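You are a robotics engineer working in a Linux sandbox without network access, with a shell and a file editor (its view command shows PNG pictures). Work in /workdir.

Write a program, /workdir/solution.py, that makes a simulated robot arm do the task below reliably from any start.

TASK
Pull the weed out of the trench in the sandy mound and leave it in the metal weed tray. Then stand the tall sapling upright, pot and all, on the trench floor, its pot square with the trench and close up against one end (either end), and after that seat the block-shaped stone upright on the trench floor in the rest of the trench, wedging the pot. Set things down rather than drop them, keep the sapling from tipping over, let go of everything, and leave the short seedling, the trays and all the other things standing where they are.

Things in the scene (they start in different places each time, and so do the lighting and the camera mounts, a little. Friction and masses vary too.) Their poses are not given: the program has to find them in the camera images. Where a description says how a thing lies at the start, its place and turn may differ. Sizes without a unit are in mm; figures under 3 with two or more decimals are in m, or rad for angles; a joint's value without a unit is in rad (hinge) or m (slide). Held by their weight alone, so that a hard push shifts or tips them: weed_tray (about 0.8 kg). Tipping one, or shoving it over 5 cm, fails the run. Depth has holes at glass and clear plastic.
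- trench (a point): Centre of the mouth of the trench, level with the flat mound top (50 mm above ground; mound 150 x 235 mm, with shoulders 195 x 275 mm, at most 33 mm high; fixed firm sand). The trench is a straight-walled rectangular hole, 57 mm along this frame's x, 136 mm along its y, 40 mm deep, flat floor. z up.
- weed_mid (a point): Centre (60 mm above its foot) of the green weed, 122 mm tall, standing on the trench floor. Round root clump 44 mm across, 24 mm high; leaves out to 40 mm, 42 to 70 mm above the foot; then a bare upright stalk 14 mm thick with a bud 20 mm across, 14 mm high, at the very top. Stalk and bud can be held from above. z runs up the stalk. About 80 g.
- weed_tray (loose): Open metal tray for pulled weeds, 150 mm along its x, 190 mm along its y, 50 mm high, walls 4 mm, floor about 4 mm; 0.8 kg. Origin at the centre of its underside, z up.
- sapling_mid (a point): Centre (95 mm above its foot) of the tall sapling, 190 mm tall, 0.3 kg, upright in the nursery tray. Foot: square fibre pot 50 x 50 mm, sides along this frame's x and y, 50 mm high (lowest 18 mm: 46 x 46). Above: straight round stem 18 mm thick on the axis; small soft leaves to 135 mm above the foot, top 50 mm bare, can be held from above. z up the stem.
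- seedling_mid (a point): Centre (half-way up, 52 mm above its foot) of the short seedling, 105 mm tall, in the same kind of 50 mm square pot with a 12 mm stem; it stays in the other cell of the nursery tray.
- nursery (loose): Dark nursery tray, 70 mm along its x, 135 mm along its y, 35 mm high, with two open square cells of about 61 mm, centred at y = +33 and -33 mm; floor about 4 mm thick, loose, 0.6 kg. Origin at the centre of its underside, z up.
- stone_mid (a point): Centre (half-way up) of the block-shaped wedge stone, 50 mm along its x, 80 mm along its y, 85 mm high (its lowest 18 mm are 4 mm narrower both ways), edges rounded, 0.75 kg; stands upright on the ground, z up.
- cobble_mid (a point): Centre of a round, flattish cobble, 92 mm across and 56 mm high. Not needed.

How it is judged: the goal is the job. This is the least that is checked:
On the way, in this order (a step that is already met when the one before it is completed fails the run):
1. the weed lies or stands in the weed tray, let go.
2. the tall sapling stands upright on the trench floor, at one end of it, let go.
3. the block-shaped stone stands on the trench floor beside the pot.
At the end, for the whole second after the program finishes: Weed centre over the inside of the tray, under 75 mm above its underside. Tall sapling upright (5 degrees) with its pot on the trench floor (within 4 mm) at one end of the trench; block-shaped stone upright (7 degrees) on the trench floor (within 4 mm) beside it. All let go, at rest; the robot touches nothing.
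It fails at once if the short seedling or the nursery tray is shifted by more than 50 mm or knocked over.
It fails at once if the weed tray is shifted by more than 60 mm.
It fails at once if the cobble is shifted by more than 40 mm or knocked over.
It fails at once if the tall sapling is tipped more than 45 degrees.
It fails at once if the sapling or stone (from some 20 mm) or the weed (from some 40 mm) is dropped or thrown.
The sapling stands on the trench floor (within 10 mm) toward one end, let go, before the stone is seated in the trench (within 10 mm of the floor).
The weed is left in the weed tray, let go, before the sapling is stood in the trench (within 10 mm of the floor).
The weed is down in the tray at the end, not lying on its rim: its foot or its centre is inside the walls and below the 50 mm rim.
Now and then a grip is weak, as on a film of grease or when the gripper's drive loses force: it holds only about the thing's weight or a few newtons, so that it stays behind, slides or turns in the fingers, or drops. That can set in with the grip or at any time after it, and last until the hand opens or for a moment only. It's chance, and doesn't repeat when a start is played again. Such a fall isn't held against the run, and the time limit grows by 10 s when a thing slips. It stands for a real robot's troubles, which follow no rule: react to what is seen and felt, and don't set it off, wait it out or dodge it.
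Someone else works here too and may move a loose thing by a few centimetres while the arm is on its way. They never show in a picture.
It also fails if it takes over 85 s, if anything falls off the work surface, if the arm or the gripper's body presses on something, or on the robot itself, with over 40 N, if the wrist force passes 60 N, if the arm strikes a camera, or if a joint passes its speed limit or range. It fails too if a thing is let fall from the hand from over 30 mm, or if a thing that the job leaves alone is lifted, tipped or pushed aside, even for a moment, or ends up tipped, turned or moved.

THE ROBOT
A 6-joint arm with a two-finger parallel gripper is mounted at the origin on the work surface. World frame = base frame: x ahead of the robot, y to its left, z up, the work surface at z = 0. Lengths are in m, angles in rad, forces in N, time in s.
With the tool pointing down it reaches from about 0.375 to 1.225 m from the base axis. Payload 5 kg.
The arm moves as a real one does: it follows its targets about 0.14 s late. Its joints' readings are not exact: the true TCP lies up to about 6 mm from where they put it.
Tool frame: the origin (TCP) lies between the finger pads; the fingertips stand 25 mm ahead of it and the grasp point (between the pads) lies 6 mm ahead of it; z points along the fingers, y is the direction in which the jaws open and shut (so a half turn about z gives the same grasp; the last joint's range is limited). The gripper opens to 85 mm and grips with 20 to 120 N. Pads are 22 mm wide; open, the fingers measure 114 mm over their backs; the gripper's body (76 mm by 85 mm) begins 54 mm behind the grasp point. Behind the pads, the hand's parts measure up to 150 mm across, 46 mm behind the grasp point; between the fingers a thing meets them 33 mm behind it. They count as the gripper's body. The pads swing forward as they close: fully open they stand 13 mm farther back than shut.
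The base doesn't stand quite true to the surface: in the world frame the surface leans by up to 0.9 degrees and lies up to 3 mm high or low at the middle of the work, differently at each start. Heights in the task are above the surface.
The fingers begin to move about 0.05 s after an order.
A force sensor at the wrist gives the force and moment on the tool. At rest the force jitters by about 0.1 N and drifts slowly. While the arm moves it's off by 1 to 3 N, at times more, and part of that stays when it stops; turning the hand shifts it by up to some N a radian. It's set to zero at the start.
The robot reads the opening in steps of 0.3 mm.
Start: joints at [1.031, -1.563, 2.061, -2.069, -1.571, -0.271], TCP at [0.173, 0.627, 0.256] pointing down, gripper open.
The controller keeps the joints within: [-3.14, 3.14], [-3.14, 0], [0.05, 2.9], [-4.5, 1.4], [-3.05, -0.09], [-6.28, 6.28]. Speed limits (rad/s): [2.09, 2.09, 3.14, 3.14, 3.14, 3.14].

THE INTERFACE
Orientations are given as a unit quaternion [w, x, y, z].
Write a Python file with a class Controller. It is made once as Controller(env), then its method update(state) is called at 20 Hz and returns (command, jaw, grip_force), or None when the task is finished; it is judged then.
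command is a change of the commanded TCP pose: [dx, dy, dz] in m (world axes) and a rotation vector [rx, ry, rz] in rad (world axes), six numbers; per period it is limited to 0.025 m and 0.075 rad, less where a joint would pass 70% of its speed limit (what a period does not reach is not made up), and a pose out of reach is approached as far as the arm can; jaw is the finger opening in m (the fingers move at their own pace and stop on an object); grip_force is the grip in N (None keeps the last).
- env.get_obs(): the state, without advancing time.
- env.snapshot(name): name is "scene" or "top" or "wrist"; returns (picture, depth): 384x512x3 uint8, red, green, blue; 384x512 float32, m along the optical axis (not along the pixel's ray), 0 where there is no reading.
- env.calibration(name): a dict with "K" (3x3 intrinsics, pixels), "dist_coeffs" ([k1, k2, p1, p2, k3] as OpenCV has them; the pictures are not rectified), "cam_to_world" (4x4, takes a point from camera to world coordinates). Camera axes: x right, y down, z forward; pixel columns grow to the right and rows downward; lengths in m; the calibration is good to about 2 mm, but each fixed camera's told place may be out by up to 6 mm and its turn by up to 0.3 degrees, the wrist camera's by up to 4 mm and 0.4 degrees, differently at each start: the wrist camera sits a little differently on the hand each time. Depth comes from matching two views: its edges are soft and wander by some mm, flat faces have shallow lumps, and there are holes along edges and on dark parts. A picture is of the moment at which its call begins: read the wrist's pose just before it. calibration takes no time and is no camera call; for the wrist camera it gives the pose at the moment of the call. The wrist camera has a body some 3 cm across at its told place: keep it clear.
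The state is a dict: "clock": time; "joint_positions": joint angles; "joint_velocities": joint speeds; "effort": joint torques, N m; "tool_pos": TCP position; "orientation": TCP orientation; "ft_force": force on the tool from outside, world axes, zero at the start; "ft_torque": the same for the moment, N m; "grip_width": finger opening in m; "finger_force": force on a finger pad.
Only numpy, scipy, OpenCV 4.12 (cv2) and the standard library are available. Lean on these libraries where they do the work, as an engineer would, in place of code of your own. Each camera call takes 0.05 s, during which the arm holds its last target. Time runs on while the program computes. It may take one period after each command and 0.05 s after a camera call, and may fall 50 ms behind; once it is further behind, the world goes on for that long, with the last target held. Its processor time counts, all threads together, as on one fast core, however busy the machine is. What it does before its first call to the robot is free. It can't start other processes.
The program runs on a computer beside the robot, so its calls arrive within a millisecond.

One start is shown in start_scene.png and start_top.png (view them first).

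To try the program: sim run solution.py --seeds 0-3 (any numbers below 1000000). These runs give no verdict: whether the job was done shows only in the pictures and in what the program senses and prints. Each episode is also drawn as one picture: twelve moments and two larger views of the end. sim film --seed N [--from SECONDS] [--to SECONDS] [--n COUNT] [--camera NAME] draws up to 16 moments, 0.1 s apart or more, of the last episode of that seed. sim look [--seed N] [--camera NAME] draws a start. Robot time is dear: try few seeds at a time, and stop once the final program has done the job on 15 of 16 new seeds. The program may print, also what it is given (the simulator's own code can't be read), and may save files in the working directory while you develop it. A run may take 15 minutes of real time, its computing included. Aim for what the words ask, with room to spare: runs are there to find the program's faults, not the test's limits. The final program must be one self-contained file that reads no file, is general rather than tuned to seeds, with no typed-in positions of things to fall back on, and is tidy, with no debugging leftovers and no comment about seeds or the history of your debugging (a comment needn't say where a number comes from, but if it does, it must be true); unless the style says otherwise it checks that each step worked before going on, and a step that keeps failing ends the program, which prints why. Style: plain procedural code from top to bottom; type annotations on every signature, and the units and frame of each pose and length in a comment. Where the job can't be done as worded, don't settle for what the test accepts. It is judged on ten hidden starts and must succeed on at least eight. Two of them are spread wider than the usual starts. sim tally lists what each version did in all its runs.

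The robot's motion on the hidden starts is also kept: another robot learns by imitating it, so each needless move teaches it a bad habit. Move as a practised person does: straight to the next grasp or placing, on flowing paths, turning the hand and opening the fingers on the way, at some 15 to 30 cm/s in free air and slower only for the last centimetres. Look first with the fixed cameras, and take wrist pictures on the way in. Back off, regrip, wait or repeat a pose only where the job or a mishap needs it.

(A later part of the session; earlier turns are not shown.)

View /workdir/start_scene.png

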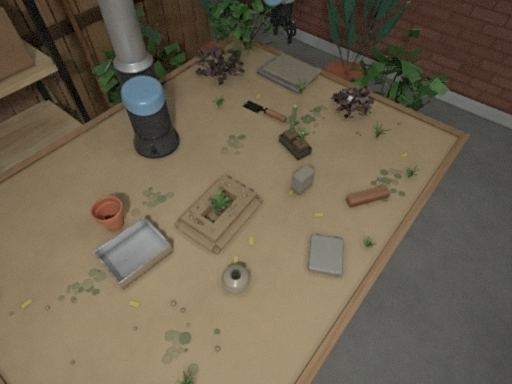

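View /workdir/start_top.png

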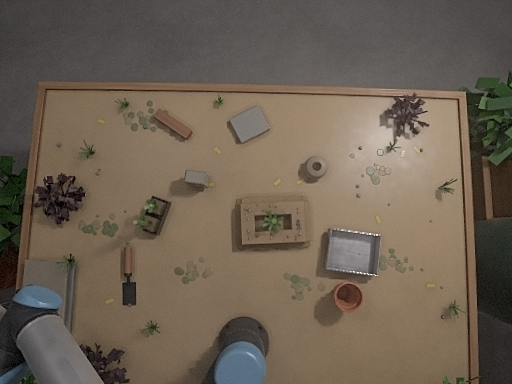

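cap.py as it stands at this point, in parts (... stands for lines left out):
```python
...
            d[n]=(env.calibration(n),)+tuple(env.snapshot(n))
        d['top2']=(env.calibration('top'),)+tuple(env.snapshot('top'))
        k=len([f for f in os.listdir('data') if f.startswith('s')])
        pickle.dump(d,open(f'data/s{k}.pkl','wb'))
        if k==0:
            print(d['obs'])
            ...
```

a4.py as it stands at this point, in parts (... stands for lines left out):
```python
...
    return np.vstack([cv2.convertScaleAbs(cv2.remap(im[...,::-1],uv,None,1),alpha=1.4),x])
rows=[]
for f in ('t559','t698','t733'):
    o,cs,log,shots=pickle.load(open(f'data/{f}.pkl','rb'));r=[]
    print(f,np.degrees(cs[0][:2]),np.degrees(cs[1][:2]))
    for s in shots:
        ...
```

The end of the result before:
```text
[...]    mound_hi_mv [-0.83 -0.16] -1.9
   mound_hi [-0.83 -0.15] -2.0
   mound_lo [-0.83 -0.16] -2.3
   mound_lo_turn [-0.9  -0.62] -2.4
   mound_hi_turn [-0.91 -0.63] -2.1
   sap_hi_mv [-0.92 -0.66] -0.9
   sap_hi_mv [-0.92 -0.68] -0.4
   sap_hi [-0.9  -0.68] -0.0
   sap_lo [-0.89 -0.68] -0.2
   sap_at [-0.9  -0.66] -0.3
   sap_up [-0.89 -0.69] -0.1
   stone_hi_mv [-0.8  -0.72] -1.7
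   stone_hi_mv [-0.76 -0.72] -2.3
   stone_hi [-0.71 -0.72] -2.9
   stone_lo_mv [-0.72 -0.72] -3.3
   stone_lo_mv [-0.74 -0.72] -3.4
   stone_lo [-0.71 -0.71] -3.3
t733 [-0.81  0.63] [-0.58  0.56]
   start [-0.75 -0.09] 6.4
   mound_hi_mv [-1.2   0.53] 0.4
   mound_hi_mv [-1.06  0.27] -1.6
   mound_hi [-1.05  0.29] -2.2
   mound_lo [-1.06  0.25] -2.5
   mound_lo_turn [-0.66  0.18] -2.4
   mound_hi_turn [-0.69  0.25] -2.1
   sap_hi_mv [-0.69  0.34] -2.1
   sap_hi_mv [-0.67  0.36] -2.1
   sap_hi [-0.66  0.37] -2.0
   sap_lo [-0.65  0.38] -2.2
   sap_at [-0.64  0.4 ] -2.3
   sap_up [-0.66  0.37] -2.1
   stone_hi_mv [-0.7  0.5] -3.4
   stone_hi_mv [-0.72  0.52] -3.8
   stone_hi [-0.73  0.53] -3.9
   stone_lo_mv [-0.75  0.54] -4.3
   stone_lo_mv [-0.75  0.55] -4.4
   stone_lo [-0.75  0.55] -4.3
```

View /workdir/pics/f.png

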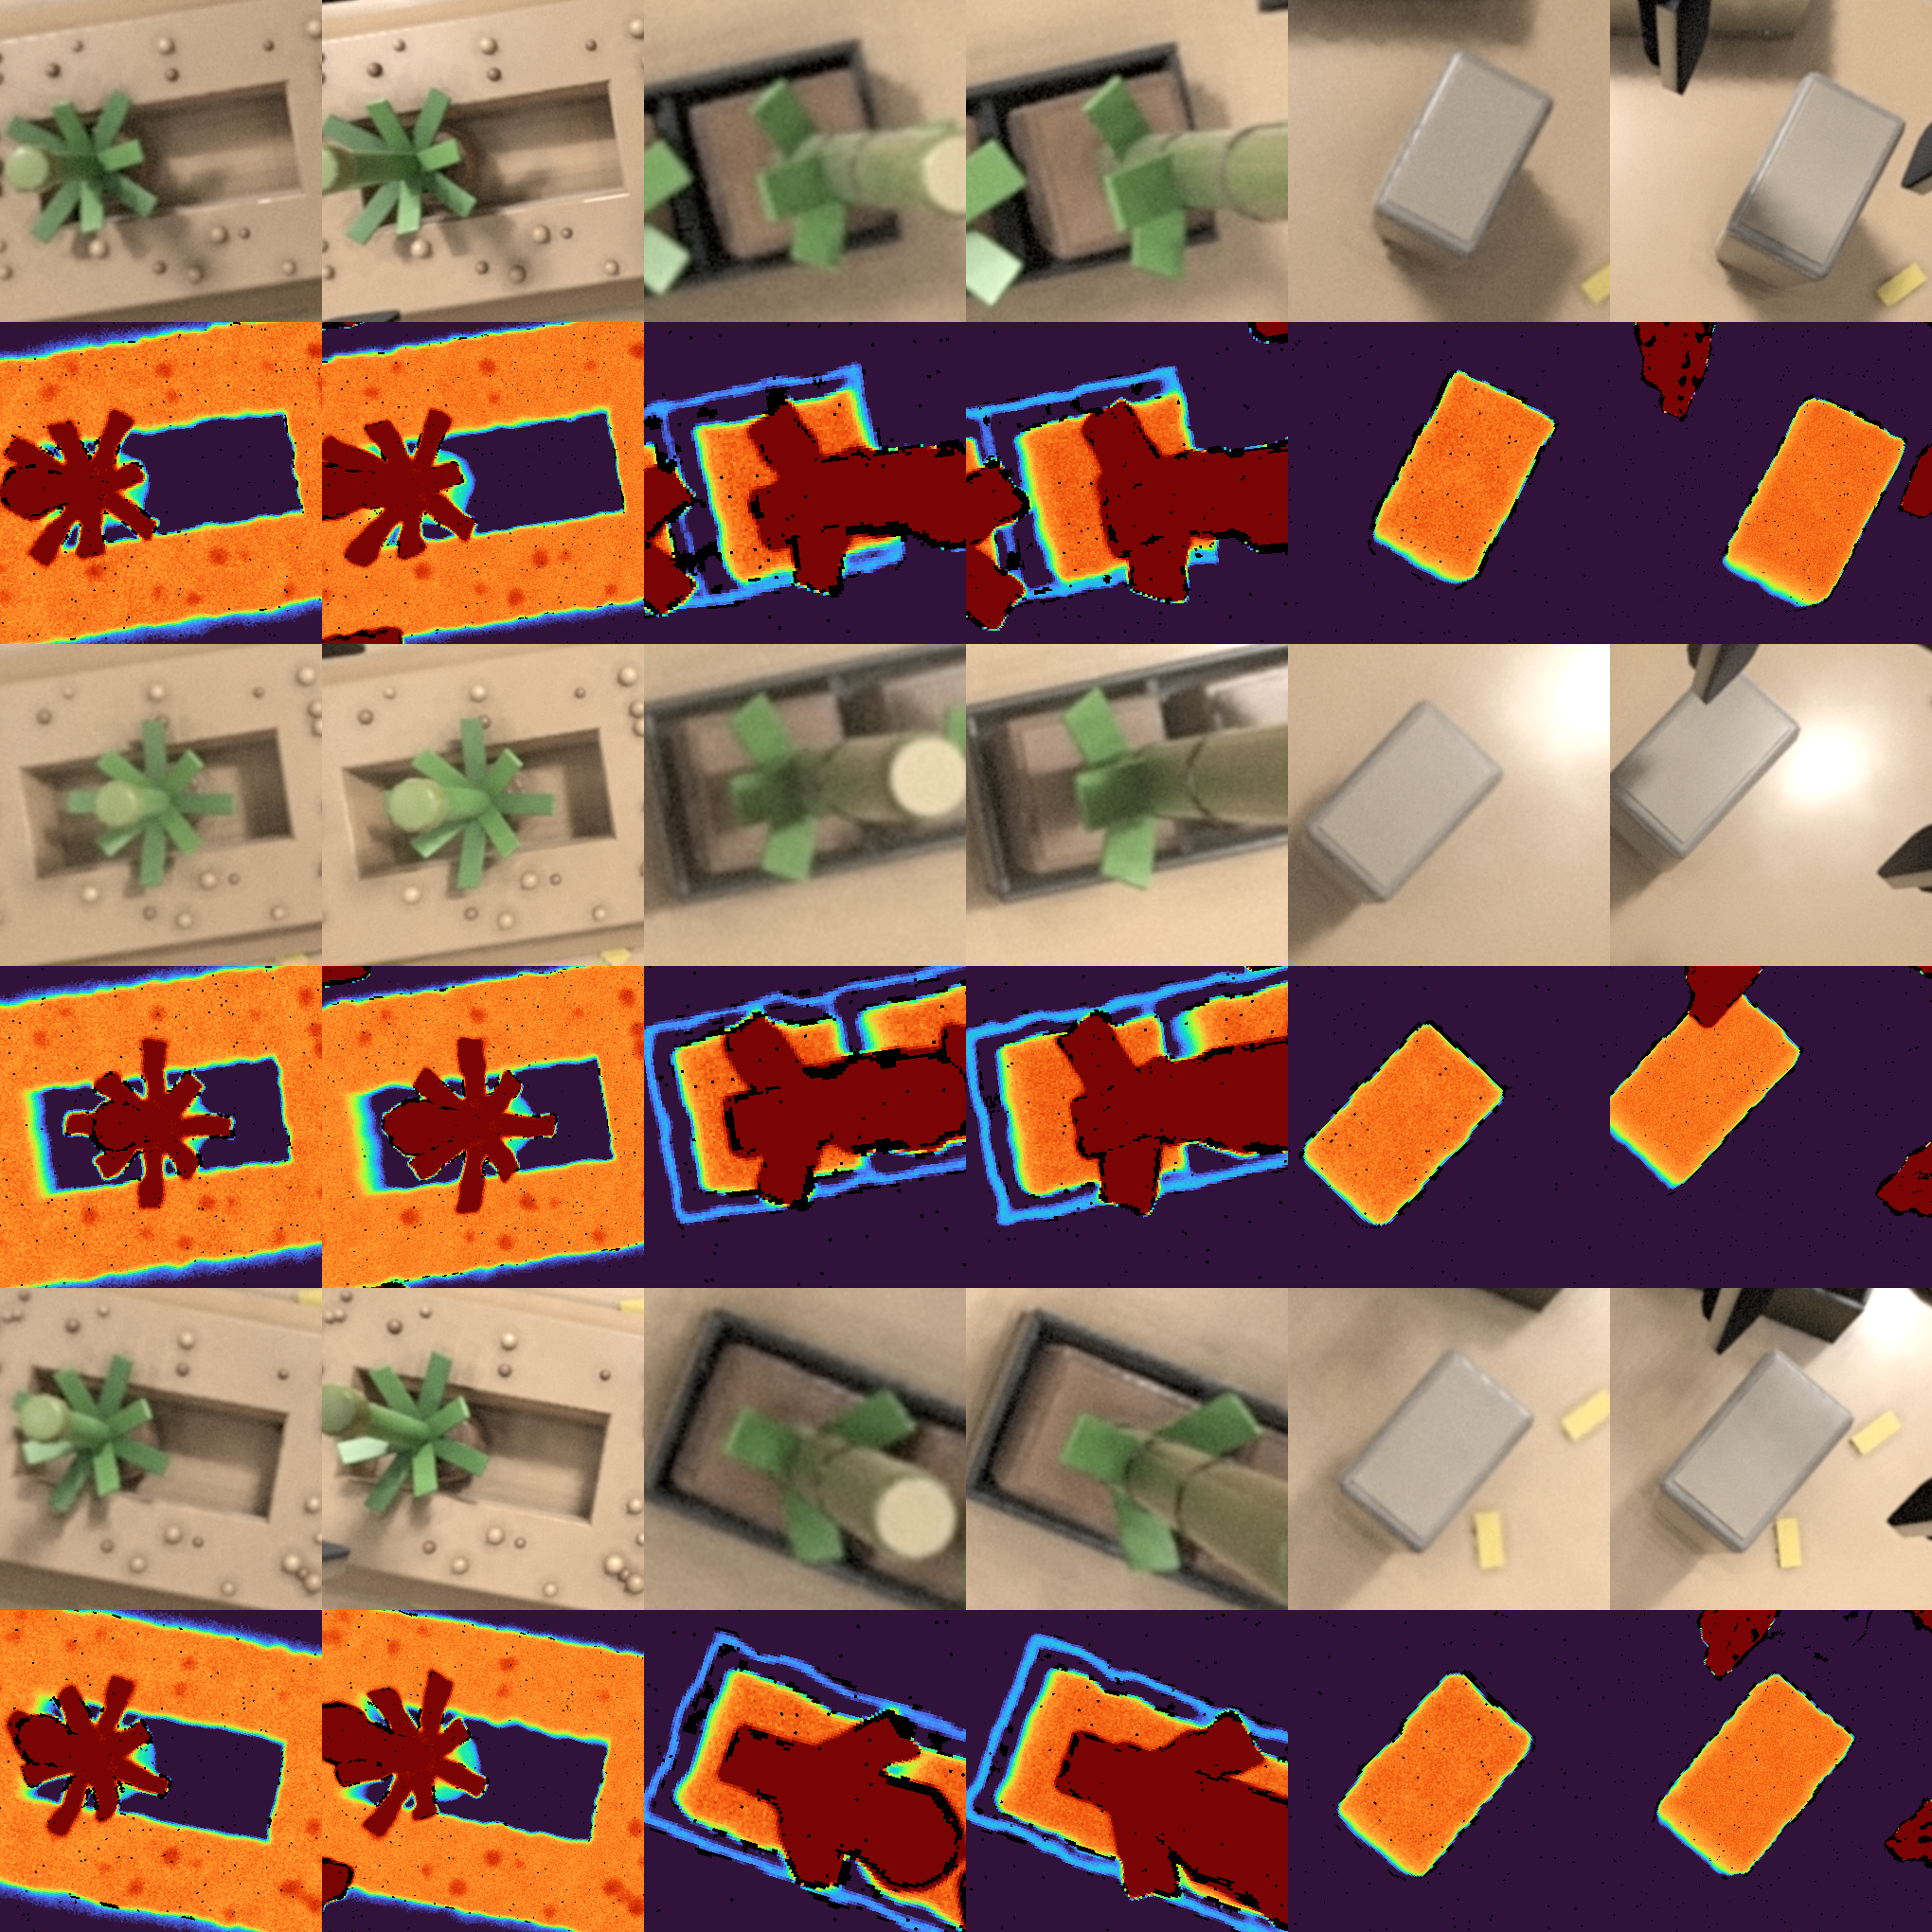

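```bash
cd /workdir; cat > solution.py <<'E'
"""Weed into the tray, sapling into one end of the trench, stone in beside it.

Units are m, rad, N and s.  A pose is [x, y, z, tilt_x, tilt_y, yaw] in the world frame: a turn
by yaw about the vertical, then a tilt by the rotation vector (tilt_x, tilt_y, 0).
Hand frame: origin at the TCP, z up (away from the fingertips), x toward the wrist camera,
y along the jaws' travel.  A thing's frame: origin at its foot, z up, x along its long side.
Trench frame: origin at the centre of its floor, z up, x along it toward the stone's end.
"""
from dataclasses import dataclass, field
from typing import Any, Callable, Generator

import cv2
import numpy as np
from scipy.optimize import least_squares
from scipy.spatial.transform import Rotation

cv2.setNumThreads(1)

Array = np.ndarray
Command = tuple[Array, float, float]
Steps = Generator[Command, None, Any]

PERIOD = 0.05  # s
FREE_SPEED, DOWN_SPEED, ENTRY_SPEED, TOUCH_SPEED = 0.28, 0.16, 0.06, 0.012  # m/s
TURN_SPEED = 1.2  # rad/s
MIN_RADIUS = 0.41  # m from the base axis that paths keep
CLEARANCE = 0.022  # m kept above whatever is passed over
ATTEMPTS = 4

TRENCH_HALF = (0.068, 0.0285)  # m, trench frame x and y
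TRENCH_DEPTH, TRENCH_FLOOR = 0.040, 0.010  # m: below the mound top, above the ground
TRAY_RIM, TRAY_FLOOR, NURSERY_FLOOR = 0.050, 0.004, 0.004  # m above the ground
POT_HALF, POT_HEIGHT = 0.025, 0.050  # m, sapling frame

CELL = 0.006  # m, side of a height-map cell
MAP_ORIGIN = np.array([0.05, -0.85])  # m, world x and y of the map's corner
MAP_SHAPE = (175, 284)  # cells along world x and y


@dataclass(frozen=True)
class Kind:
    """Sizes (m, in the thing's frame) and handling of one of the three things."""
    name: str
    height: float
    half: tuple[float, float]  # half extent along x and y
    width: float  # between the pads
    depth: float  # of the TCP below the top when held
    opening: float  # of the jaws on the way in and out
    grip: float  # N
    landing: float  # N of support that tell it has been set down


WEED = Kind("weed", 0.122, (0.035, 0.035), 0.020, 0.010, 0.060, 25.0, 2.0)
SAPLING = Kind("sapling", 0.190, (0.028, 0.028), 0.018, 0.017, 0.060, 40.0, 3.0)
STONE = Kind("stone", 0.085, (0.040, 0.025), 0.050, 0.014, 0.085, 60.0, 6.0)


@dataclass
class Robot:
    """What the program knows of the arm and its surroundings."""
    env: Any
    state: dict
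    pose: Array = None  # commanded hand pose, world
    plan: Array = field(default_factory=lambda: np.zeros((0, 6)))  # coming pose steps, one a period
    jaw: float = 0.085  # m, commanded opening
    grip: float = 20.0  # N
    forces: list = field(default_factory=list)  # N, world, one reading a period
    rays: dict = field(default_factory=dict)  # per camera: pixel rays at depth 1, camera frame
    mount_error: Array = field(default_factory=lambda: np.zeros(3))  # m, hand frame
    ground: Array = None  # (a, b, c): the surface is z = a x + b y + c, world
    heights: Array = None  # m above the ground: map of what stands in the way
    posts: dict = field(default_factory=dict)  # name: (world x, y, radius, top above the ground), m
    load: Kind | None = None
    hold: Array = None  # pose of the load in the hand frame


@dataclass
class View:
    """One wrist picture as points."""
    points: Array  # N x 3, m, world
    eye: Array  # m, world position of the camera
    hand: Array  # hand pose when it was taken, world
    on_hand: Array  # N flags: the point is on the gripper


class Mishap(Exception):
    """A step went wrong in a way that another attempt may put right."""


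class GiveUp(Exception):
    """The job cannot go on."""


# ---------------------------------------------------------------- poses

def attitude(pose: Array) -> Rotation:
    """Rotation of one pose or of a row of poses."""
    return Rotation.from_rotvec(pose[..., 3:] * [1, 1, 0]) * Rotation.from_rotvec(pose[..., 3:] * [0, 0, 1])


def nearest(angle: float, step: float, wanted: float) -> float:
    """The angle, plus whole steps, that is closest to the wanted one (rad)."""
    return angle + step * round((wanted - angle) / step)


def to_pose(position: Array, rotation: Rotation, near_yaw: float) -> Array:
    """Pose from a position (m) and a rotation, with its yaw (rad) unwrapped to near_yaw."""
    _, _, z, w = rotation.as_quat()
    yaw = 2 * np.arctan2(z, w)
    tilt = (rotation * Rotation.from_rotvec([0, 0, -yaw])).as_rotvec()
    return np.r_[position, tilt[:2], nearest(yaw, 2 * np.pi, near_yaw)]


def compose(pose: Array, local: Array) -> Array:
    """A pose given in the frame of another pose, expressed in that one's parent frame."""
    turn = attitude(pose)
    return to_pose(pose[:3] + turn.apply(local[:3]), turn * attitude(local), pose[5] + local[5])


def inverse(pose: Array) -> Array:
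    back = attitude(pose).inv()
    return to_pose(-back.apply(pose[:3]), back, -pose[5])


def moved(pose: Array, x: float = 0.0, y: float = 0.0, z: float = 0.0, yaw: float = 0.0) -> Array:
    """The pose shifted (m) and turned (rad) in its own frame."""
    return compose(pose, np.array([x, y, z, 0.0, 0.0, yaw]))


def in_frame(pose: Array, points: Array) -> Array:
    """World points (m) in the frame of the pose."""
    return (points - pose[:3].astype(np.float32)) @ attitude(pose).as_matrix().astype(np.float32)


def hand_pose(state: dict, near_yaw: float) -> Array:
    """Measured hand pose, world."""
    tool = Rotation.from_quat(state["orientation"], scalar_first=True)
    return to_pose(state["tool_pos"], tool * Rotation.from_rotvec([np.pi, 0, 0]), near_yaw)


def standing(robot: Robot, xy: Array, height: float, yaw: float) -> Array:
    """World pose square to the ground at world xy (m), a height (m) above it."""
    a, b, c = robot.ground
    return np.array([xy[0], xy[1], a * xy[0] + b * xy[1] + c + height, b, -a, yaw])


def above_ground(robot: Robot, points: Array) -> Array:
    """Height (m) of world points or poses over the ground."""
    a, b, c = robot.ground.tolist()
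    return points[..., 2] - (a * points[..., 0] + b * points[..., 1] + c)


# ---------------------------------------------------------------- seeing

def pixel_rays(calibration: dict) -> Array:
    """Camera-frame ray of every pixel, scaled to depth 1."""
    rows, columns = np.mgrid[:384, :512].astype(np.float32)
    pixels = np.dstack([columns, rows]).reshape(-1, 1, 2)
    flat = cv2.undistortPoints(pixels, calibration["K"], calibration["dist_coeffs"]).reshape(-1, 2)
    return np.c_[flat, np.ones(len(flat), np.float32)]


def snapshot(robot: Robot, camera: str) -> tuple[Array, Array]:
    """World points (m) of one depth picture, and the camera's world position (m)."""
    to_world = robot.env.calibration(camera)["cam_to_world"].astype(np.float32)
    depth = robot.env.snapshot(camera)[1].ravel()
    valid = np.flatnonzero(depth > 0)
    points = robot.rays[camera].take(valid, axis=0) * depth[valid, None]
    return points @ to_world[:3, :3].T + to_world[:3, 3], to_world[:3, 3]


def fit_plane(points: Array, plane: Array, tolerances: tuple[float, ...]) -> Array:
    """Refine (a, b, c) of z = a x + b y + c on the points within ever tighter tolerances (m)."""
    design = np.c_[points[:, :2], np.ones(len(points))]
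    for tolerance in tolerances:
        close = np.abs(design @ plane - points[:, 2]) < tolerance
        if close.sum() > 100:
            plane = np.linalg.lstsq(design[close], points[close, 2], rcond=None)[0]
    return plane


def look(robot: Robot) -> View:
    """Take a wrist picture, and bring the ground plane up to date with it."""
    state = robot.env.get_obs()
    hand = hand_pose(state, robot.pose[5])
    points, eye = snapshot(robot, "wrist")
    error = attitude(hand).apply(robot.mount_error).astype(np.float32)
    points, eye = points - error, eye - error
    local = in_frame(hand, points)
    on_hand = (local[:, 2] > -0.032) & (np.abs(local[:, 0]) < 0.03) & (np.abs(local[:, 1]) > state["grip_width"] / 2 - 0.004)
    sample = points[::37]
    counts, edges = np.histogram(above_ground(robot, sample), bins=20, range=(-0.02, 0.02))
    lifted = robot.ground + [0, 0, edges[counts.argmax()] + 0.001]
    if counts.max() > 200:
        robot.ground = fit_plane(sample, lifted, (0.004, 0.002, 0.0015))
    return View(points, eye, hand, on_hand)


def measure_mount(robot: Robot) -> None:
    """Find the wrist camera's offset along hand x and y from where it sees the open pads."""
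    local = in_frame(robot.pose, snapshot(robot, "wrist")[0])
    pads = local[(np.abs(local[:, 2] - 0.003) < 0.009) & (np.abs(local[:, 0]) < 0.025)]
    half = robot.state["grip_width"] / 2
    faces = pads[(np.abs(pads[:, 0]) < 0.005) & (np.abs(np.abs(pads[:, 1]) - half) < 0.007), 1]
    if min((faces > 0).sum(), (faces < 0).sum()) < 20:
        return
    y = (np.median(faces[faces > 0]) + np.median(faces[faces < 0])) / 2
    edges = pads[(np.abs(np.abs(pads[:, 1] - y) - half - 0.004) < 0.002) & (pads[:, 0] > 0), 0]
    x = np.median(edges) - 0.011 if len(edges) > 20 else 0.0
    robot.mount_error = np.clip([x, y, 0.0], -0.005, 0.005)


def cell_of(xy: Array) -> tuple[Array, Array]:
    """Map indices of world xy (m)."""
    index = np.clip(((xy - MAP_ORIGIN) / CELL).astype(int), 0, np.array(MAP_SHAPE) - 1)
    return index[..., 0], index[..., 1]


def centre_of(row: int, column: int) -> Array:
    """World xy (m) of a map cell."""
    return MAP_ORIGIN + (np.array([row, column]) + 0.5) * CELL


def distance_map(xy: Array) -> Array:
    """Distance (m) of every map cell from world xy."""
    rows, columns = np.ogrid[:MAP_SHAPE[0], :MAP_SHAPE[1]]
    corner = centre_of(0, 0) - xy
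    return np.hypot(corner[0] + rows * CELL, corner[1] + columns * CELL)


def height_map(robot: Robot, points: Array) -> Array:
    """Greatest height (m) above the ground in each cell; -1 where nothing was seen."""
    heights = np.full(MAP_SHAPE, -1, np.float32)
    flat = np.ravel_multi_index(cell_of(points[:, :2]), MAP_SHAPE)
    np.maximum.at(heights.reshape(-1), flat, np.maximum(above_ground(robot, points), 0).astype(np.float32))
    return heights


def mound_shape(x: Array, y: Array) -> tuple[Array, Array]:
    """Height (m) at |x|, |y| (m) from the mound's centre, and where that is certain."""
    height = np.where((x < 0.1175) & (y < 0.075), 0.05, np.where((x < 0.135) & (y < 0.095), 0.025, 0.0))
    return height, ((x > 0.075) | (y > 0.035)) & (x < 0.155) & (y < 0.115)


def stone_shape(x: Array, y: Array) -> tuple[Array, Array]:
    """The same for the stone."""
    outside = np.maximum(x - 0.040, y - 0.025)
    return np.where(outside < 0, STONE.height, 0.0), (outside < 0) | (np.abs(outside - 0.02) < 0.008)


def tray_shape(x: Array, y: Array) -> tuple[Array, Array]:
    """The same for the tray, whose thin walls look low and thick in depth pictures."""
    outside = np.maximum(x - 0.093, y - 0.073)
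    return np.where(np.abs(outside) < 0.007, 0.025, np.where(outside < 0, 0.006, 0.0)), outside < 0.02


def match(heights: Array, shape: Callable, reach: float, yaws: Array,
          near: Array | None = None) -> tuple[Array, float, float]:
    """Best fit of a shape (within reach m of its centre) to a map, anywhere or near world xy.

    Returns world xy (m), yaw (rad) and the misfit: 0 is perfect, 1 is bare ground.
    """
    n = int(reach / CELL)
    low = np.zeros(2, int)
    if near is not None:
        low = np.maximum(np.array(cell_of(near)) - n - 12, 0)
        heights = heights[low[0]:low[0] + 2 * n + 25, low[1]:low[1] + 2 * n + 25]
    unseen, seen = (heights < 0).astype(np.float32), np.maximum(heights, 0)
    u, v = np.mgrid[-n:n + 1, -n:n + 1] * CELL
    fits = []
    for yaw in yaws:
        model, certain = shape(np.abs(u * np.cos(yaw) + v * np.sin(yaw)), np.abs(v * np.cos(yaw) - u * np.sin(yaw)))
        model, certain = (model * certain).astype(np.float32), certain.astype(np.float32)
        excess = (cv2.matchTemplate(seen ** 2, certain, cv2.TM_CCORR)
                  - 2 * cv2.matchTemplate(seen, model, cv2.TM_CCORR)
                  - 0.4 * cv2.matchTemplate(unseen, model ** 2, cv2.TM_CCORR))
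        least, _, (column, row), _ = cv2.minMaxLoc(excess)
        fits.append((centre_of(low[0] + row + n, low[1] + column + n), yaw, 1 + least / (model ** 2).sum()))
    return min(fits, key=lambda fit: fit[2])


def tallest(heights: Array, over: float) -> tuple[Array, float]:
    """World xy (m) at which the map rises most over a height (m), and by how much (m, smoothed)."""
    _, rise, _, (column, row) = cv2.minMaxLoc(cv2.GaussianBlur(np.maximum(heights - over, 0), (0, 0), 1.2))
    return centre_of(row, column), rise


def fixed_maps(robot: Robot) -> tuple[Array, Array]:
    """Height maps from the two fixed cameras, the arm left out: best view, and highest seen."""
    maps = []
    for camera in ("scene", "top"):
        points = snapshot(robot, camera)[0]
        sample = points[::23]
        sample = sample[(np.abs(sample[:, 0] - 0.55) < 0.35) & (np.abs(sample[:, 1]) < 0.55)]
        robot.ground = fit_plane(sample, np.zeros(3), (0.03, 0.012, 0.007, 0.005))
        heights = height_map(robot, points)
        heights[cv2.dilate((heights > 0.23).astype(np.uint8), np.ones((5, 5))) > 0] = -1
        maps.append(heights)
    scene, top = maps
    return np.where(top >= 0, top, scene), np.maximum(top, scene)


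def survey(robot: Robot) -> dict[str, Array]:
    """Rough world poses of the trench, tray, weed, sapling and stone, from the fixed cameras."""
    heights, highest = fixed_maps(robot)
    yaws = np.radians(np.arange(0, 180, 7.5))
    found = {}
    for name, shape, reach, ceiling, floor, worst in (("trench", mound_shape, 0.19, 0.1, TRENCH_FLOOR, 0.2),
                                                      ("tray", tray_shape, 0.15, 0.03, TRAY_FLOOR, 0.7),
                                                      ("stone", stone_shape, 0.085, 0.2, 0.0, 0.25)):
        xy, yaw, misfit = match(np.minimum(heights, ceiling), shape, reach, yaws)
        if misfit > worst:
            raise GiveUp(f"the fixed cameras do not show the {name}")
        found[name] = standing(robot, xy, floor, yaw)
    from_trench = distance_map(found["trench"][:2])
    on_table = cv2.blur((np.abs(heights - 0.005) < 0.008).astype(np.float32), (41, 41)) > 0.45
    for name, region, over, floor in (("weed", from_trench < 0.065, 0.085, TRENCH_FLOOR),
                                      ("sapling", on_table & (from_trench > 0.1), 0.13, NURSERY_FLOOR)):
        xy, rise = tallest(highest * region, over)
        if rise < 0.004:
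            raise GiveUp(f"the fixed cameras do not show the {name}")
        found[name] = standing(robot, xy, floor, 0.0)
    robot.heights = np.clip(cv2.medianBlur(heights, 3), 0, 0.115)
    return found


def fit_rectangle(view: View, frame: Array, level: float, half: tuple[float, float], yaws: Array,
                  slack: float, hole: bool = False) -> Array | None:
    """Fit the outline of a flat top (or of a hole in one) at a level (m) of a world frame.

    The search starts at the frame's origin from the best of the yaws (rad), and may go some
    slack (m) from it.  Returns the frame moved onto the outline, or None if it does not fit.
    """
    points, eye = in_frame(frame, view.points), in_frame(frame, view.eye)
    step = 0.004  # m below the level at which a point is off the top
    points = points[(points[:, 2] < level + step) & ~view.on_hand]
    on_top = points[:, 2] > level - step
    # A lower point shows that its ray passed the level outside the top.
    along = np.where(on_top, 1, (level - step - eye[2]) / (points[:, 2] - eye[2]))
    x, y = (eye[axis] + (points[:, axis] - eye[axis]) * along for axis in (0, 1))
    close = np.hypot(x, y) < np.hypot(*half) + slack + 0.005
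    x, y, side = x[close], y[close], np.where(on_top[close] != hole, -1.0, 1.0)

    def outside(fit: Array, chosen: Array | slice) -> Array:
        dx, dy, cos, sin = x[chosen] - fit[0], y[chosen] - fit[1], np.cos(fit[2]), np.sin(fit[2])
        return np.maximum(np.abs(dx * cos + dy * sin) - half[0], np.abs(dy * cos - dx * sin) - half[1])

    def misfit(fit: Array, chosen: Array, softness: float) -> Array:
        return np.tanh(outside(fit, chosen) / softness) - side[chosen]

    sparse = np.arange(0, len(x), 1 + len(x) // 3000)
    best = min((np.array([0.0, 0.0, yaw]) for yaw in yaws), key=lambda fit: np.sum(misfit(fit, sparse, 0.002) ** 2))
    for band, softness in ((slack + 0.004, slack / 2), (0.004, 0.0012)):
        chosen = np.flatnonzero(np.abs(outside(best, slice(None))) < band)
        chosen = chosen[::1 + len(chosen) // 2500]
        if min((side[chosen] > 0).sum(), (side[chosen] < 0).sum()) < 60:
            return None
        best = least_squares(misfit, best, args=(chosen, softness), x_scale=[0.001, 0.001, 0.03],
                             method="lm", ftol=1e-4, max_nfev=40).x
    if np.mean(np.abs(misfit(best, chosen, softness)) > 1) > 0.2:
        return None
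    return moved(frame, best[0], best[1], yaw=best[2])


def find_tip(view: View, frame: Array, kind: Kind, radius: float) -> Array | None:
    """World pose of an upright plant whose tip is within a radius (m) of the frame's axis."""
    points = in_frame(frame, view.points)
    points = points[(np.abs(points[:, 2] - kind.height) < 0.012) & ~view.on_hand]
    points = points[np.hypot(points[:, 0], points[:, 1]) < radius]
    if len(points) < 60:
        return None
    points = points[np.hypot(*(points[:, :2] - np.median(points[:, :2], axis=0)).T) < 0.02]
    if len(points) < 60:
        return None
    cap = points[points[:, 2] > np.percentile(points[:, 2], 85) - 0.003]
    x, y = np.percentile(cap[:, :2], [5, 95], axis=0).mean(axis=0)
    return moved(frame, x, y, np.median(cap[:, 2]) - kind.height)


def find_weed(robot: Robot, view: View, guess: Array) -> Array | None:
    """World pose of the standing weed near a guessed one."""
    return find_tip(view, releveled(robot, guess), WEED, 0.06)


def find_sapling(robot: Robot, view: View, guess: Array) -> Array | None:
    """World pose of the standing sapling near a guessed one: place by its tip, yaw by its pot."""
    stem = find_tip(view, releveled(robot, guess), SAPLING, 0.07)
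    if stem is None:
        return None
    pot = fit_rectangle(view, stem, POT_HEIGHT, (POT_HALF, POT_HALF), np.radians(np.arange(-45, 45, 6)), 0.003)
    return stem if pot is None else np.r_[stem[:5], pot[5]]


def find_stone(robot: Robot, view: View, guess: Array) -> Array | None:
    """World pose of the standing stone near a guessed one."""
    frame = releveled(robot, guess)
    points = in_frame(frame, view.points)
    points = points[(np.abs(points[:, 2] - STONE.height) < 0.006) & ~view.on_hand]
    for radius in (0.085, 0.06, 0.052):
        top = points[np.hypot(points[:, 0], points[:, 1]) < radius] if radius == 0.085 else \
            points[np.hypot(*(points[:, :2] - centre[:2]).T) < radius]
        if len(top) < 500:
            return None
        centre = np.median(top, axis=0)
    frame = moved(frame, centre[0], centre[1], centre[2] - STONE.height)
    return fit_rectangle(view, frame, STONE.height, STONE.half, np.radians(np.arange(-90, 90, 9)), 0.01)


def find_trench(robot: Robot, view: View, guess: Array) -> Array | None:
    """World pose of the trench near a guessed one."""
    frame = standing(robot, guess[:2], TRENCH_FLOOR, guess[5])
    return fit_rectangle(view, frame, TRENCH_DEPTH, TRENCH_HALF, np.radians([-5, 0, 5]), 0.01, hole=True)


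def find_tray(robot: Robot, view: View, guess: Array) -> Array | None:
    """World pose of the centre of the tray's floor near a guessed one."""
    points = view.points[::3]
    heights = height_map(robot, points[above_ground(robot, points) < TRAY_RIM + 0.008])
    xy, yaw, misfit = match(np.minimum(heights, 0.03), tray_shape, 0.15, guess[5] + np.radians(np.arange(-18, 19, 6)), guess[:2])
    return standing(robot, xy, TRAY_FLOOR, yaw) if misfit < 0.7 else None


def releveled(robot: Robot, pose: Array) -> Array:
    """The world pose made square to the ground as last measured."""
    return np.r_[pose[:3], standing(robot, pose[:2], 0.0, pose[5])[3:]]


def find_hold(robot: Robot, view: View) -> Array | None:
    """Pose of the load in the hand frame, or None if it is not seen between the fingers."""
    kind = robot.load
    local = in_frame(view.hand, view.points)
    local = local[(np.abs(local[:, 1]) < kind.width / 2 - 0.004) & (np.abs(local[:, 2]) < 0.028)]
    if kind is STONE:
        top = local[np.abs(local[:, 0] - 0.012) < 0.02]
        if len(top) < 300:
            return None
        a, _, c = fit_plane(top[::3], np.array([0, 0, np.median(top[:, 2])]), (0.01, 0.003, 0.0015))
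        tip = np.array([0.0, 0.0, c, 0.0, -np.arctan(a), 0.0])
        face = in_frame(tip, local)
        face = face[np.abs(face[:, 2] + 0.0055) < 0.0015, 0]
        face = face[face > 0.02]
        x = np.median(face) - STONE.half[0] if len(face) > 30 else robot.hold[0]
        return moved(tip, x=x, z=-kind.height)
    stem = local[np.abs(local[:, 0]) < 0.022]
    if len(stem) < 100:
        return None
    cap = stem[stem[:, 2] > np.percentile(stem[:, 2], 92) - 0.002]
    tip = np.array([np.percentile(cap[:, 0], 95) - kind.width / 2, 0.0, np.median(cap[:, 2]), 0.0, 0.0, robot.hold[5]])
    hold = moved(tip, z=-kind.height)
    if kind is SAPLING:
        hold[:2] = robot.hold[:2]
        pot = fit_rectangle(view, compose(view.hand, hold), POT_HEIGHT, (POT_HALF, POT_HALF), np.radians(np.arange(-18, 19, 6)), 0.006)
        if pot is not None:
            hold = compose(inverse(view.hand), pot)
    return hold


# ---------------------------------------------------------------- moving

def stroke(periods: float, ramp: int) -> Array:
    """Shares of a move per period: as many periods at full speed, eased in and out over a ramp."""
    shares = np.convolve(np.ones(max(1, int(np.ceil(periods)))), np.hanning(ramp + 2)[1:-1])
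    return shares / shares.sum()


def overlay(plan: Array, steps: Array, start: int = 0) -> Array:
    """A plan with further pose steps added from a period on."""
    total = np.zeros((max(len(plan), start + len(steps)), 6))
    total[:len(plan)] += plan
    total[start:start + len(steps)] += steps
    return total


def destination(robot: Robot) -> Array:
    """World hand pose at which the plan ends."""
    return robot.pose + robot.plan.sum(axis=0)


def glide(robot: Robot, goal: Array, speed: float, overlap: int, ramp: int = 5) -> None:
    """Plan a straight move (m/s) on to a world pose, begun some periods before the plan ends."""
    change = goal - destination(robot)
    periods = max(np.linalg.norm(change[:3]) / speed, np.linalg.norm(change[3:]) / (TURN_SPEED / 2)) / PERIOD
    robot.plan = overlay(robot.plan, np.outer(stroke(periods, ramp), change), max(0, len(robot.plan) - overlap))


def brake(robot: Robot) -> None:
    """Cut the plan short with a quick, smooth stop."""
    robot.plan = robot.plan[:3] * np.array([0.7, 0.4, 0.15])[:len(robot.plan), None]


def safe_heights(robot: Robot, path: Array) -> Array:
    """Lowest world z (m) of the TCP that clears everything, for each world hand pose of a path."""
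    # Boxes in the hand frame (m): x from, x to, half width, z of the underside.
    boxes = [(-0.012, 0.012, 0.057, -0.025), (-0.02, 0.02, 0.075, 0.038), (-0.04, 0.04, 0.043, 0.048), (0.06, 0.095, 0.028, 0.1)]
    if robot.load:
        boxes.append((-robot.load.half[0], robot.load.half[0], robot.load.half[1], robot.hold[2]))
    parts = np.array([(x, y, z) for x0, x1, half, z in boxes
                      for x in np.linspace(x0, x1, 5) for y in np.linspace(-half, half, 9)])
    offsets = parts @ attitude(path).as_matrix().transpose(0, 2, 1)
    xy = path[:, None, :2] + offsets[..., :2]
    tops = cv2.dilate(robot.heights, cv2.getStructuringElement(cv2.MORPH_ELLIPSE, (7, 7)))[cell_of(xy)]
    for x, y, radius, top in robot.posts.values():
        tops = np.maximum(tops, top * (np.hypot(xy[..., 0] - x, xy[..., 1] - y) < radius))
    return (tops - offsets[..., 2]).max(axis=1) + CLEARANCE + path[:, 2] - above_ground(robot, path)


def travel(robot: Robot, goal: Array, swoop: float) -> None:
    """Plan one flowing move to a world hand pose: up, across while turning, and down.

    The way across is at least swoop (m) above the goal, and each part begins as early as the
    things underneath allow.
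    """
    start = destination(robot)
    change = goal - start
    turning = np.linalg.norm(change[3:]) / TURN_SPEED / PERIOD
    shares = stroke(max(np.linalg.norm(change[:2]) / FREE_SPEED / PERIOD, turning + 3), 9)
    across = overlay(np.outer(shares, change * [1, 1, 0, 0, 0, 0]),
                     np.outer(stroke(max(turning, 0.7 * len(shares) - 8), 9), change * [0, 0, 0, 1, 1, 1]))
    done = np.cumsum(shares)
    line = start[:2] + np.outer(done, change[:2])
    radii = np.linalg.norm(line, axis=1)
    bulge = max(0.0, min(MIN_RADIUS, radii[0], radii[-1]) - radii.min()) * line[radii.argmin()] / radii.min()
    across[:len(done), :2] += np.outer(np.diff(np.sin(np.pi * done), prepend=0), bulge)
    path = start + np.cumsum(across, axis=0)
    safe = safe_heights(robot, path)
    leaving = np.linalg.norm(path[:, :2] - start[:2], axis=1) < 0.002
    arriving = np.linalg.norm(path[:, :2] - goal[:2], axis=1) < 0.002
    safe[leaving | arriving] = -np.inf
    top = max(start[2], goal[2] + swoop, safe.max() + 0.012)
    rise = stroke((top - start[2]) / DOWN_SPEED / PERIOD, 7) * (top - start[2])
    fall = stroke((top - goal[2]) / DOWN_SPEED / PERIOD, 7) * (goal[2] - top)
    ticks = np.arange(len(path))

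    def progress(steps: Array, since: Array) -> Array:
        return np.r_[0.0, np.cumsum(steps)][np.clip(since + 1, 0, len(steps))]

    wait = next(k for k in range(len(rise) + 1) if np.all(start[2] + progress(rise, ticks + k) >= safe))
    level = start[2] + progress(rise, ticks + wait)
    first = max(len(path) - len(fall), len(rise) - wait - 4, -wait)
    drop = next(k for k in range(first, max(first, len(path)) + 1)
                if np.all(level + progress(fall, ticks - k) >= np.maximum(safe, np.minimum(level, goal[2] + swoop - 0.015) - 1e9 * arriving)))
    up = np.eye(6)[2]
    steps = overlay(overlay(np.outer(rise, up), across, wait), np.outer(fall, up), wait + drop)
    robot.plan = overlay(robot.plan, steps, max(0, len(robot.plan) - 3))


def tick(robot: Robot) -> Steps:
    """Send one period of the plan, and check that the load is still between the pads."""
    before = robot.pose
    if len(robot.plan):
        robot.pose, robot.plan = before + robot.plan[0], robot.plan[1:]
    turn = (attitude(robot.pose) * attitude(before).inv()).as_rotvec()
    yield np.r_[robot.pose[:3] - before[:3], turn], robot.jaw, robot.grip
    robot.forces.append(robot.state["ft_force"])
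    if robot.load and robot.state["grip_width"] < 0.45 * robot.load.width:
        name, robot.load = robot.load.name, None
        brake(robot)
        raise Mishap(f"the {name} slipped out of the fingers")


def gap(robot: Robot, pose: Array) -> float:
    """Distance (m) of the TCP from a world pose."""
    return float(np.linalg.norm(robot.state["tool_pos"] - pose[:3]))


def usual_force(robot: Robot) -> Array:
    """Wrist force (N, world) of the last moments, against which a contact stands out."""
    return np.median(robot.forces[-12:], axis=0)


def halt(robot: Robot) -> None:
    """Drop the plan, and take the command back to where the lagging arm is."""
    back = np.r_[robot.state["tool_pos"] - robot.pose[:3], 0, 0, 0]
    robot.plan = np.tile(back / (n := 1 + int(np.linalg.norm(back) / 0.02)), (n, 1))


def follow(robot: Robot, until: Callable[[], bool], limit: float = 12.0) -> Steps:
    """Follow the plan until a condition holds; a push over the limit (N) stops it as a mishap."""
    idle = 0
    while not until() and idle < 6:
        idle = 0 if len(robot.plan) else idle + 1
        yield from tick(robot)
        if np.linalg.norm(robot.forces[-1] - usual_force(robot)) > limit:
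            halt(robot)
            raise Mishap("the hand ran into something")


def feel(robot: Robot, shift: Array, limit: float, overlap: int) -> Steps:
    """Creep by a world shift (m) until it meets a force over the limit (N); True if it did."""
    direction = shift / np.linalg.norm(shift)
    usual = usual_force(robot)
    glide(robot, destination(robot) + np.r_[shift, 0, 0, 0], TOUCH_SPEED, overlap, ramp=2)
    idle = 0
    while idle < 3:
        idle = 0 if len(robot.plan) else idle + 1
        yield from tick(robot)
        if (usual - robot.forces[-1]) @ direction > limit:
            halt(robot)
            return True
    return False


# ---------------------------------------------------------------- handling

def grasp_pose(thing: Array, kind: Kind) -> Array:
    """World hand pose that holds a thing with a world pose."""
    return moved(thing, z=kind.height - kind.depth)


def pick(robot: Robot, kind: Kind, thing: Array, find: Callable) -> Steps:
    """Go to a thing (world pose), looking on the way in, and grip it.  Returns where it stood."""
    robot.jaw = kind.opening
    travel(robot, grasp_pose(thing, kind), 0.08)
    seen = None
    for distance in (0.13, 0.08):
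        yield from follow(robot, lambda: gap(robot, destination(robot)) < distance)
        seen = find(robot, look(robot), thing)
        if seen is None:
            continue
        seen[5] = thing[5] if kind is WEED else nearest(seen[5], np.pi if kind is STONE else np.pi / 2, thing[5])
        thing = seen
        change = grasp_pose(thing, kind) - destination(robot)
        if np.linalg.norm(change[:2]) > distance / 8 or abs(change[5]) > 3 * distance:
            brake(robot)
            travel(robot, grasp_pose(thing, kind), 0.06)
        else:
            glide(robot, grasp_pose(thing, kind), 0.08, len(robot.plan))
    if seen is None:
        brake(robot)
        raise Mishap(f"the {kind.name} is not where it was seen")
    yield from follow(robot, lambda: gap(robot, destination(robot)) < 0.006)
    robot.jaw, robot.grip = 0.0, kind.grip
    widths = []
    while len(widths) < 40 and (len(widths) < 4 or widths[-3] - widths[-1] > 0.0005):
        yield from tick(robot)
        widths.append(robot.state["grip_width"])
    if abs(widths[-1] - kind.width) > 0.008:
        raise Mishap(f"the fingers closed to {widths[-1] * 1000:.0f} mm, not on the {kind.name}")
    robot.load, robot.hold = kind, np.array([0, 0, kind.depth - kind.height, 0, 0, 0.0])
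    robot.posts.pop(kind.name, None)
    return thing


def placing_pose(robot: Robot, spot: Array) -> Array:
    """World hand pose that puts the load at a world pose."""
    return compose(spot, inverse(robot.hold))


def check_hold(robot: Robot, view: View) -> None:
    hold = find_hold(robot, view)
    print("hold", robot.state["clock"], None if hold is None else np.round(hold * 1000, 1))
    if hold is not None:
        robot.hold = hold


def carry(robot: Robot, spot: Array, rim: float, aim: Callable) -> Steps:
    """Carry the load to a spot (world pose) sunk below a rim (m), and lower it to just above it."""
    start = destination(robot)
    travel(robot, placing_pose(robot, moved(spot, z=rim + 0.012)), 0.02)
    yield from follow(robot, lambda: gap(robot, start) > 0.02)
    check_hold(robot, look(robot))
    yield from follow(robot, lambda: gap(robot, destination(robot)) < 0.05)
    view = look(robot)
    check_hold(robot, view)
    spot = aim(view)
    glide(robot, placing_pose(robot, moved(spot, z=rim + 0.012)), 0.08, len(robot.plan))
    glide(robot, placing_pose(robot, moved(spot, z=0.003)), ENTRY_SPEED, 3)
    yield from follow(robot, lambda: len(robot.plan) <= 2, limit=6.0)
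    return spot


def set_down(robot: Robot, spot: Array) -> Steps:
    """Lower the load until the floor at a spot (world pose) bears it, and let go."""
    kind = robot.load
    landed = yield from feel(robot, attitude(spot).apply([0, 0, -0.009]), kind.landing, 2)
    print("landed", landed, in_frame(placing_pose(robot, spot), robot.state["tool_pos"]) * 1000)
    yield from let_go(robot, kind)


def let_go(robot: Robot, kind: Kind) -> Steps:
    robot.load, robot.jaw = None, kind.opening
    for _ in range(20):
        yield from tick(robot)
        if robot.state["grip_width"] > kind.width + 0.012:
            break


def erase(robot: Robot, xy: Array, radius: float, height: float) -> None:
    near = distance_map(xy) < radius
    robot.heights[near] = np.minimum(robot.heights[near], height)


def job(robot: Robot) -> Steps:
    robot.pose = hand_pose(robot.state, 0.0)
    found = survey(robot)
    measure_mount(robot)
    print("mount", robot.mount_error * 1000)
    trench, tray = found["trench"], found["tray"]
    toward_stone = np.arctan2(*(found["stone"] - trench)[1::-1])
    trench[5] = nearest(nearest(trench[5], np.pi, toward_stone), 2 * np.pi, robot.pose[5])
    robot.posts["weed"] = (*found["weed"][:2], 0.03, 0.135)
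    robot.posts["sapling"] = (*found["sapling"][:2], 0.05, 0.195)

    def aim_tray(view: View) -> Array:
        seen = find_tray(robot, view, tray)
        print("tray", tray, seen)
        return np.r_[(tray if seen is None else seen)[:5], spot[5]]

    def see_trench(view: View) -> Array:
        seen = find_trench(robot, view, trench)
        print("trench", np.round(trench * 1000, 1), None if seen is None else np.round(seen * 1000, 1))
        if seen is not None:
            trench[:] = seen
        return trench

    found["weed"][5] = trench[5]
    weed = yield from pick(robot, WEED, found["weed"], lambda r, v, g: (see_trench(v), find_weed(r, v, g))[1])
    erase(robot, weed[:2], 0.06, 0.055)
    spot = np.r_[tray[:5], weed[5]]
    spot = yield from carry(robot, spot, TRAY_RIM - TRAY_FLOOR, aim_tray)
    yield from set_down(robot, spot)
    robot.posts["weed"] = (*spot[:2], 0.03, 0.13)

    found["sapling"][5] = trench[5]
    sapling = yield from pick(robot, SAPLING, found["sapling"], find_sapling)
    erase(robot, sapling[:2], 0.04, 0.04)
    x = POT_HALF - TRENCH_HALF[0]
    spot = yield from carry(robot, moved(trench, x + 0.003), TRENCH_DEPTH, lambda v: moved(see_trench(v), x + 0.003))
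    t = yield from feel(robot, attitude(spot).apply([-0.006, 0, 0]), 1.5, 2)
    print("end", t, in_frame(placing_pose(robot, spot), robot.state["tool_pos"]) * 1000)
    yield from set_down(robot, spot)
    robot.posts["sapling"] = (*moved(trench, x)[:2], 0.02, 0.2)

    found["stone"][5] = nearest(found["stone"][5], np.pi, trench[5])
    stone = yield from pick(robot, STONE, found["stone"], find_stone)
    erase(robot, found["stone"][:2], 0.065, 0.0)
    spot = yield from carry(robot, moved(trench, POT_HALF), POT_HEIGHT, lambda v: moved(trench, POT_HALF))
    t = yield from feel(robot, attitude(spot).apply([-0.007, 0, 0]), 4, 2)
    print("wedge", t, in_frame(placing_pose(robot, spot), robot.state["tool_pos"]) * 1000)
    yield from set_down(robot, spot)
    glide(robot, moved(destination(robot), z=0.09), DOWN_SPEED, 0, 7)
    yield from follow(robot, lambda: gap(robot, destination(robot)) < 0.002)
    look(robot)


def run(robot: Robot) -> Steps:
    try:
        yield from job(robot)
    except (Mishap, GiveUp) as reason:
        print(f"Stopped: {reason}")


class Controller:
    def __init__(self, env: Any) -> None:
        self.robot = Robot(env, {}, rays={name: pixel_rays(env.calibration(name)) for name in ("scene", "top", "wrist")})
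        self.steps = run(self.robot)

    def update(self, state: dict) -> Command | None:
        self.robot.state = state
        return next(self.steps, None)
E
cat > a5.py <<'E'
import pickle,time,numpy as np,solution as S
np.set_printoptions(precision=1,suppress=True,linewidth=170)
class Env:
    def calibration(s,n):return s.d[n][0]
    def snapshot(s,n):return s.d[n][1:]
    def get_obs(s):return s.d['obs']
def mk(d):
    e=Env();e.d=d;r=S.Robot(e,d['obs'],rays={n:S.pixel_rays(d[n][0]) for n in d if n in('top','scene','wrist')});r.pose=S.hand_pose(d['obs'],0);return r
if __name__=='__main__':
  om=S.match
  def m(*a):
    o=om(*a);print(round(float(o[2]),2),end=' ');return o
  S.match=m
  for k in range(8):
    r=mk(pickle.load(open(f'data/s{k}.pkl','rb')));t=time.time();f=S.survey(r);S.measure_mount(r);print(round(time.time()-t,2),r.mount_error*1000,{a:b[:2]*1000 for a,b in f.items()})
  for f in ('t559','t698','t733'):
    o,cs,log,shots=pickle.load(open(f'data/{f}.pkl','rb'))
    s=shots[0];r=mk({'obs':s[1],'wrist':s[2:]});r.ground=cs[0];S.measure_mount(r);print(f,r.mount_error*1000)
    for s in shots[1:]:
        r.env.d={'obs':s[1],'wrist':s[2:]};t=time.time();v=S.look(r);t1=time.time()-t
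        if 'mound' in s[0]:
            g=S.standing(r,np.array(o['mound'][1:3]),.01,o['mound'][3]+np.pi/2);res=[S.find_trench(r,v,g),S.find_weed(r,v,g)]
        elif 'sap' in s[0]:
            res=[S.find_sapling(r,v,S.standing(r,np.array(o['sapling'][1:3]),.004,0))]
            if res[0] is not None:res.append(S.fit_rectangle(v,res[0],.05,(.025,.025),[0],.003))
        else: res=[S.find_stone(r,v,S.standing(r,np.array(o['stone'][1:3]),0,o['stone'][3]+np.pi/2))]
        print('  %-14s %2d %2d'%(s[0],t1*1000,(time.time()-t)*1000),[None if x is None else np.r_[x[:3]*1000,np.degrees(x[5])] for x in res])
E
OMP_NUM_THREADS=1 OPENBLAS_NUM_THREADS=1 python3 a5.py | sed 's/array//g'
```

```text
0.05 0.33 0.05 0.1 [ 2.4 -0.4  0. ] {'trench': ([581., -91.]), 'tray': ([ 353., -409.]), 'stone': ([569., 365.]), 'weed': ([581., -79.]), 'sapling': ([  53., -769.])}
0.06 0.41 0.07 0.09 [-1.1 -0.8  0. ] {'trench': ([683.,  11.]), 'tray': ([ 419., -313.]), 'stone': ([ 581., -235.]), 'weed': ([677.,  35.]), 'sapling': ([389., 281.])}
0.04 0.36 0.02 0.09 [0.6 2.3 0. ] {'trench': ([497., -67.]), 'tray': ([515., 425.]), 'stone': ([ 569., -277.]), 'weed': ([ 509., -103.]), 'sapling': ([ 353., -361.])}
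0.05 0.31 0.03 0.1 [-0.1 -1.6  0. ] {'trench': ([ 539., -103.]), 'tray': ([ 341., -403.]), 'stone': ([ 653., -307.]), 'weed': ([551., -73.]), 'sapling': ([461., 329.])}
0.05 0.32 0.02 0.09 [ 4.6 -1.2  0. ] {'trench': ([569., 119.]), 'tray': ([ 389., -247.]), 'stone': ([ 575., -289.]), 'weed': ([557., 119.]), 'sapling': ([  53., -769.])}
0.04 0.47 0.03 0.09 [1.4 0.9 0. ] {'trench': ([533., -61.]), 'tray': ([359., 353.]), 'stone': ([ 623., -355.]), 'weed': ([539., -31.]), 'sapling': ([ 341., -319.])}
0.05 0.37 0.04 0.1 [ 2.1 -1.8  0. ] {'trench': ([491., -67.]), 'tray': ([ 383., -343.]), 'stone': ([ 647., -271.]), 'weed': ([497., -49.]), 'sapling': ([413., 383.])}
0.04 0.48 0.05 0.09 [ 2.5 -0.4  0. ] {'trench': ([605.,  77.]), 'tray': ([521., 431.]), 'stone': ([ 611., -289.]), 'weed': ([605.,  71.]), 'sapling': ([ 431., -343.])}
t559 [0.8 1.2 0. ]
  mound_hi_mv     5 15 [([503.2,  57.8,   8.3,  98.4]), None]
  mound_hi_mv     5 15 [([503.8,  58.4,   7.8,  98.9]), ([508.1,  20.9,   7.8,  97.5])]
  mound_hi        5 14 [([504.1,  57.6,   7.8,  98.8]), ([508.2,  20. ,   7.9,  97.5])]
  mound_lo        5 16 [([503.9,  57.9,   8. ,  98.8]), ([508.1,  20.8,   7.9,  97.5])]
  mound_lo_turn   5 15 [([502.6,  56.4,   8. ,  98.6]), ([507.1,  17.7,   8. ,  97.5])]
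  mound_hi_turn   5 14 [([501.9,  56.8,   7.8,  99. ]), ([506.7,  18. ,   7.7,  97.5])]
  sap_hi_mv       5 21 [([395.1, 327.1,   2.8,  15.6]), ([395.8, 327.7,   2.8,  15.6])]
  sap_hi_mv       5 21 [([395.5, 327.1,   2.7,  12.3]), ([395.3, 328.3,   2.7,  12.3])]
  sap_hi          5 20 [([396.3, 327.6,   2.9,  15.3]), ([396.3, 328.8,   2.9,  15.3])]
  sap_lo          5 20 [([396.2, 327.2,   3. ,  13.8]), ([396.3, 329. ,   3. ,  13.8])]
  sap_at          5 20 [([396.3, 327.4,   3.2,  13.9]), ([396.8, 329.5,   3.1,  13.9])]
  sap_up          5 20 [([395.9, 327.5,   2.9,  14. ]), ([396.3, 328.8,   2.9,  14. ])]
  stone_hi_mv     5 15 [([ 560.7, -301.1,   -1.5,  150.3])]
  stone_hi_mv     4 14 [None]
  stone_hi        5 15 [([ 557.9, -300.4,   -1.3,  151.3])]
  stone_lo_mv     5 16 [None]
  stone_lo_mv     5 15 [([ 567.6, -285.7,   -1.5,  151.9])]
  stone_lo        4 16 [([ 567.9, -285.8,   -1.1,  152.7])]
t698 [ 2.2 -1.7  0. ]
  mound_hi_mv     5 13 [([633.5,  57.7,   7.3,  98.2]), None]
  mound_hi_mv     5 13 [([633.8,  57.4,   7.6,  98.6]), ([632.7,  59.7,   6.5,  97.5])]
  mound_hi        5 14 [([634.3,  56.3,   7.9,  98.3]), ([633.3,  59.4,   7.1,  97.5])]
  mound_lo        5 14 [([634.2,  56.5,   7.7,  98.6]), ([633.9,  59.2,   6.8,  97.5])]
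  mound_lo_turn   5 14 [([633.4,  52.7,   7.7,  98.7]), ([633.5,  54.8,   6.8,  97.5])]
  mound_hi_turn   5 13 [([633.3,  52.7,   8. ,  98.6]), ([633.6,  54.6,   7.4,  97.5])]
  sap_hi_mv       5  6 [None]
  sap_hi_mv       5 19 [([396.6, 182.6,   3.8,  10.7]), ([396. , 184.3,   3.8,  10.7])]
  sap_hi          5 20 [([396.6, 183.1,   4. ,  13.3]), ([396.9, 184.8,   4. ,  13.3])]
  sap_lo          4 19 [([396.5, 183.2,   3.7,  10.8]), ([397.2, 184.9,   3.7,  10.8])]
  sap_at          5 19 [([396.9, 183.4,   3.6,   9.7]), ([397. , 185. ,   3.5,   9.7])]
  sap_up          5 19 [([396.6, 183.6,   4. ,  11.7]), ([397. , 184.3,   4. ,  11.8])]
  stone_hi_mv     4 16 [None]
  stone_hi_mv     5 15 [None]
  stone_hi        5 15 [None]
  stone_lo_mv     5 15 [None]
  stone_lo_mv     5 16 [([541.5, 304. ,  -2.3, 137.7])]
  stone_lo        5 16 [([541.6, 304.1,  -2.2, 138.4])]
t733 [-0.1  2.3  0. ]
  mound_hi_mv     5 14 [([678. ,  51.9,   6.9, 258.4]), None]
  mound_hi_mv     5 14 [([678.4,  50.1,   7.3, 259.8]), ([673.4,  26.1,   6.6, 255. ])]
  mound_hi        5 15 [([678.4,  50.1,   7.7, 259.4]), ([673.7,  24.5,   6.9, 255. ])]
  mound_lo        4 13 [([678.9,  49.7,   7.4, 259.5]), ([674.6,  25. ,   6.8, 255. ])]
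  mound_lo_turn   4 14 [([678.9,  47.3,   7.4, 259.5]), ([674.7,  22.7,   6.9, 255. ])]
  mound_hi_turn   5 13 [([679.1,  47.8,   7.7, 259.1]), ([674.6,  22.2,   7.1, 255. ])]
  sap_hi_mv       5  6 [None]
  sap_hi_mv       5 20 [([ 483.9, -312.3,    1.8,  -22.3]), ([ 485. , -310.7,    1.8,  -22.3])]
  sap_hi          5 20 [([ 483. , -313. ,    2. ,  -23.9]), ([ 484.9, -311.4,    2. ,  -23.9])]
  sap_lo          5 19 [([ 483.2, -313.3,    1.5,  -23. ]), ([ 484.2, -311.2,    1.5,  -22.9])]
  sap_at          5 20 [([ 482.8, -313.1,    1.3,  -23.6]), ([ 484.1, -311.9,    1.3,  -23.6])]
  sap_up          5 21 [([ 482.4, -312.9,    1.7,  -22.9]), ([ 484.1, -311. ,    1.7,  -23. ])]
  stone_hi_mv     5 16 [None]
  stone_hi_mv     5 16 [None]
  stone_hi        5 16 [None]
  stone_lo_mv     5 17 [None]
  stone_lo_mv     5 17 [None]
  stone_lo        5 18 [([ 640.5, -304.5,   -3.7,  140.1])]
```

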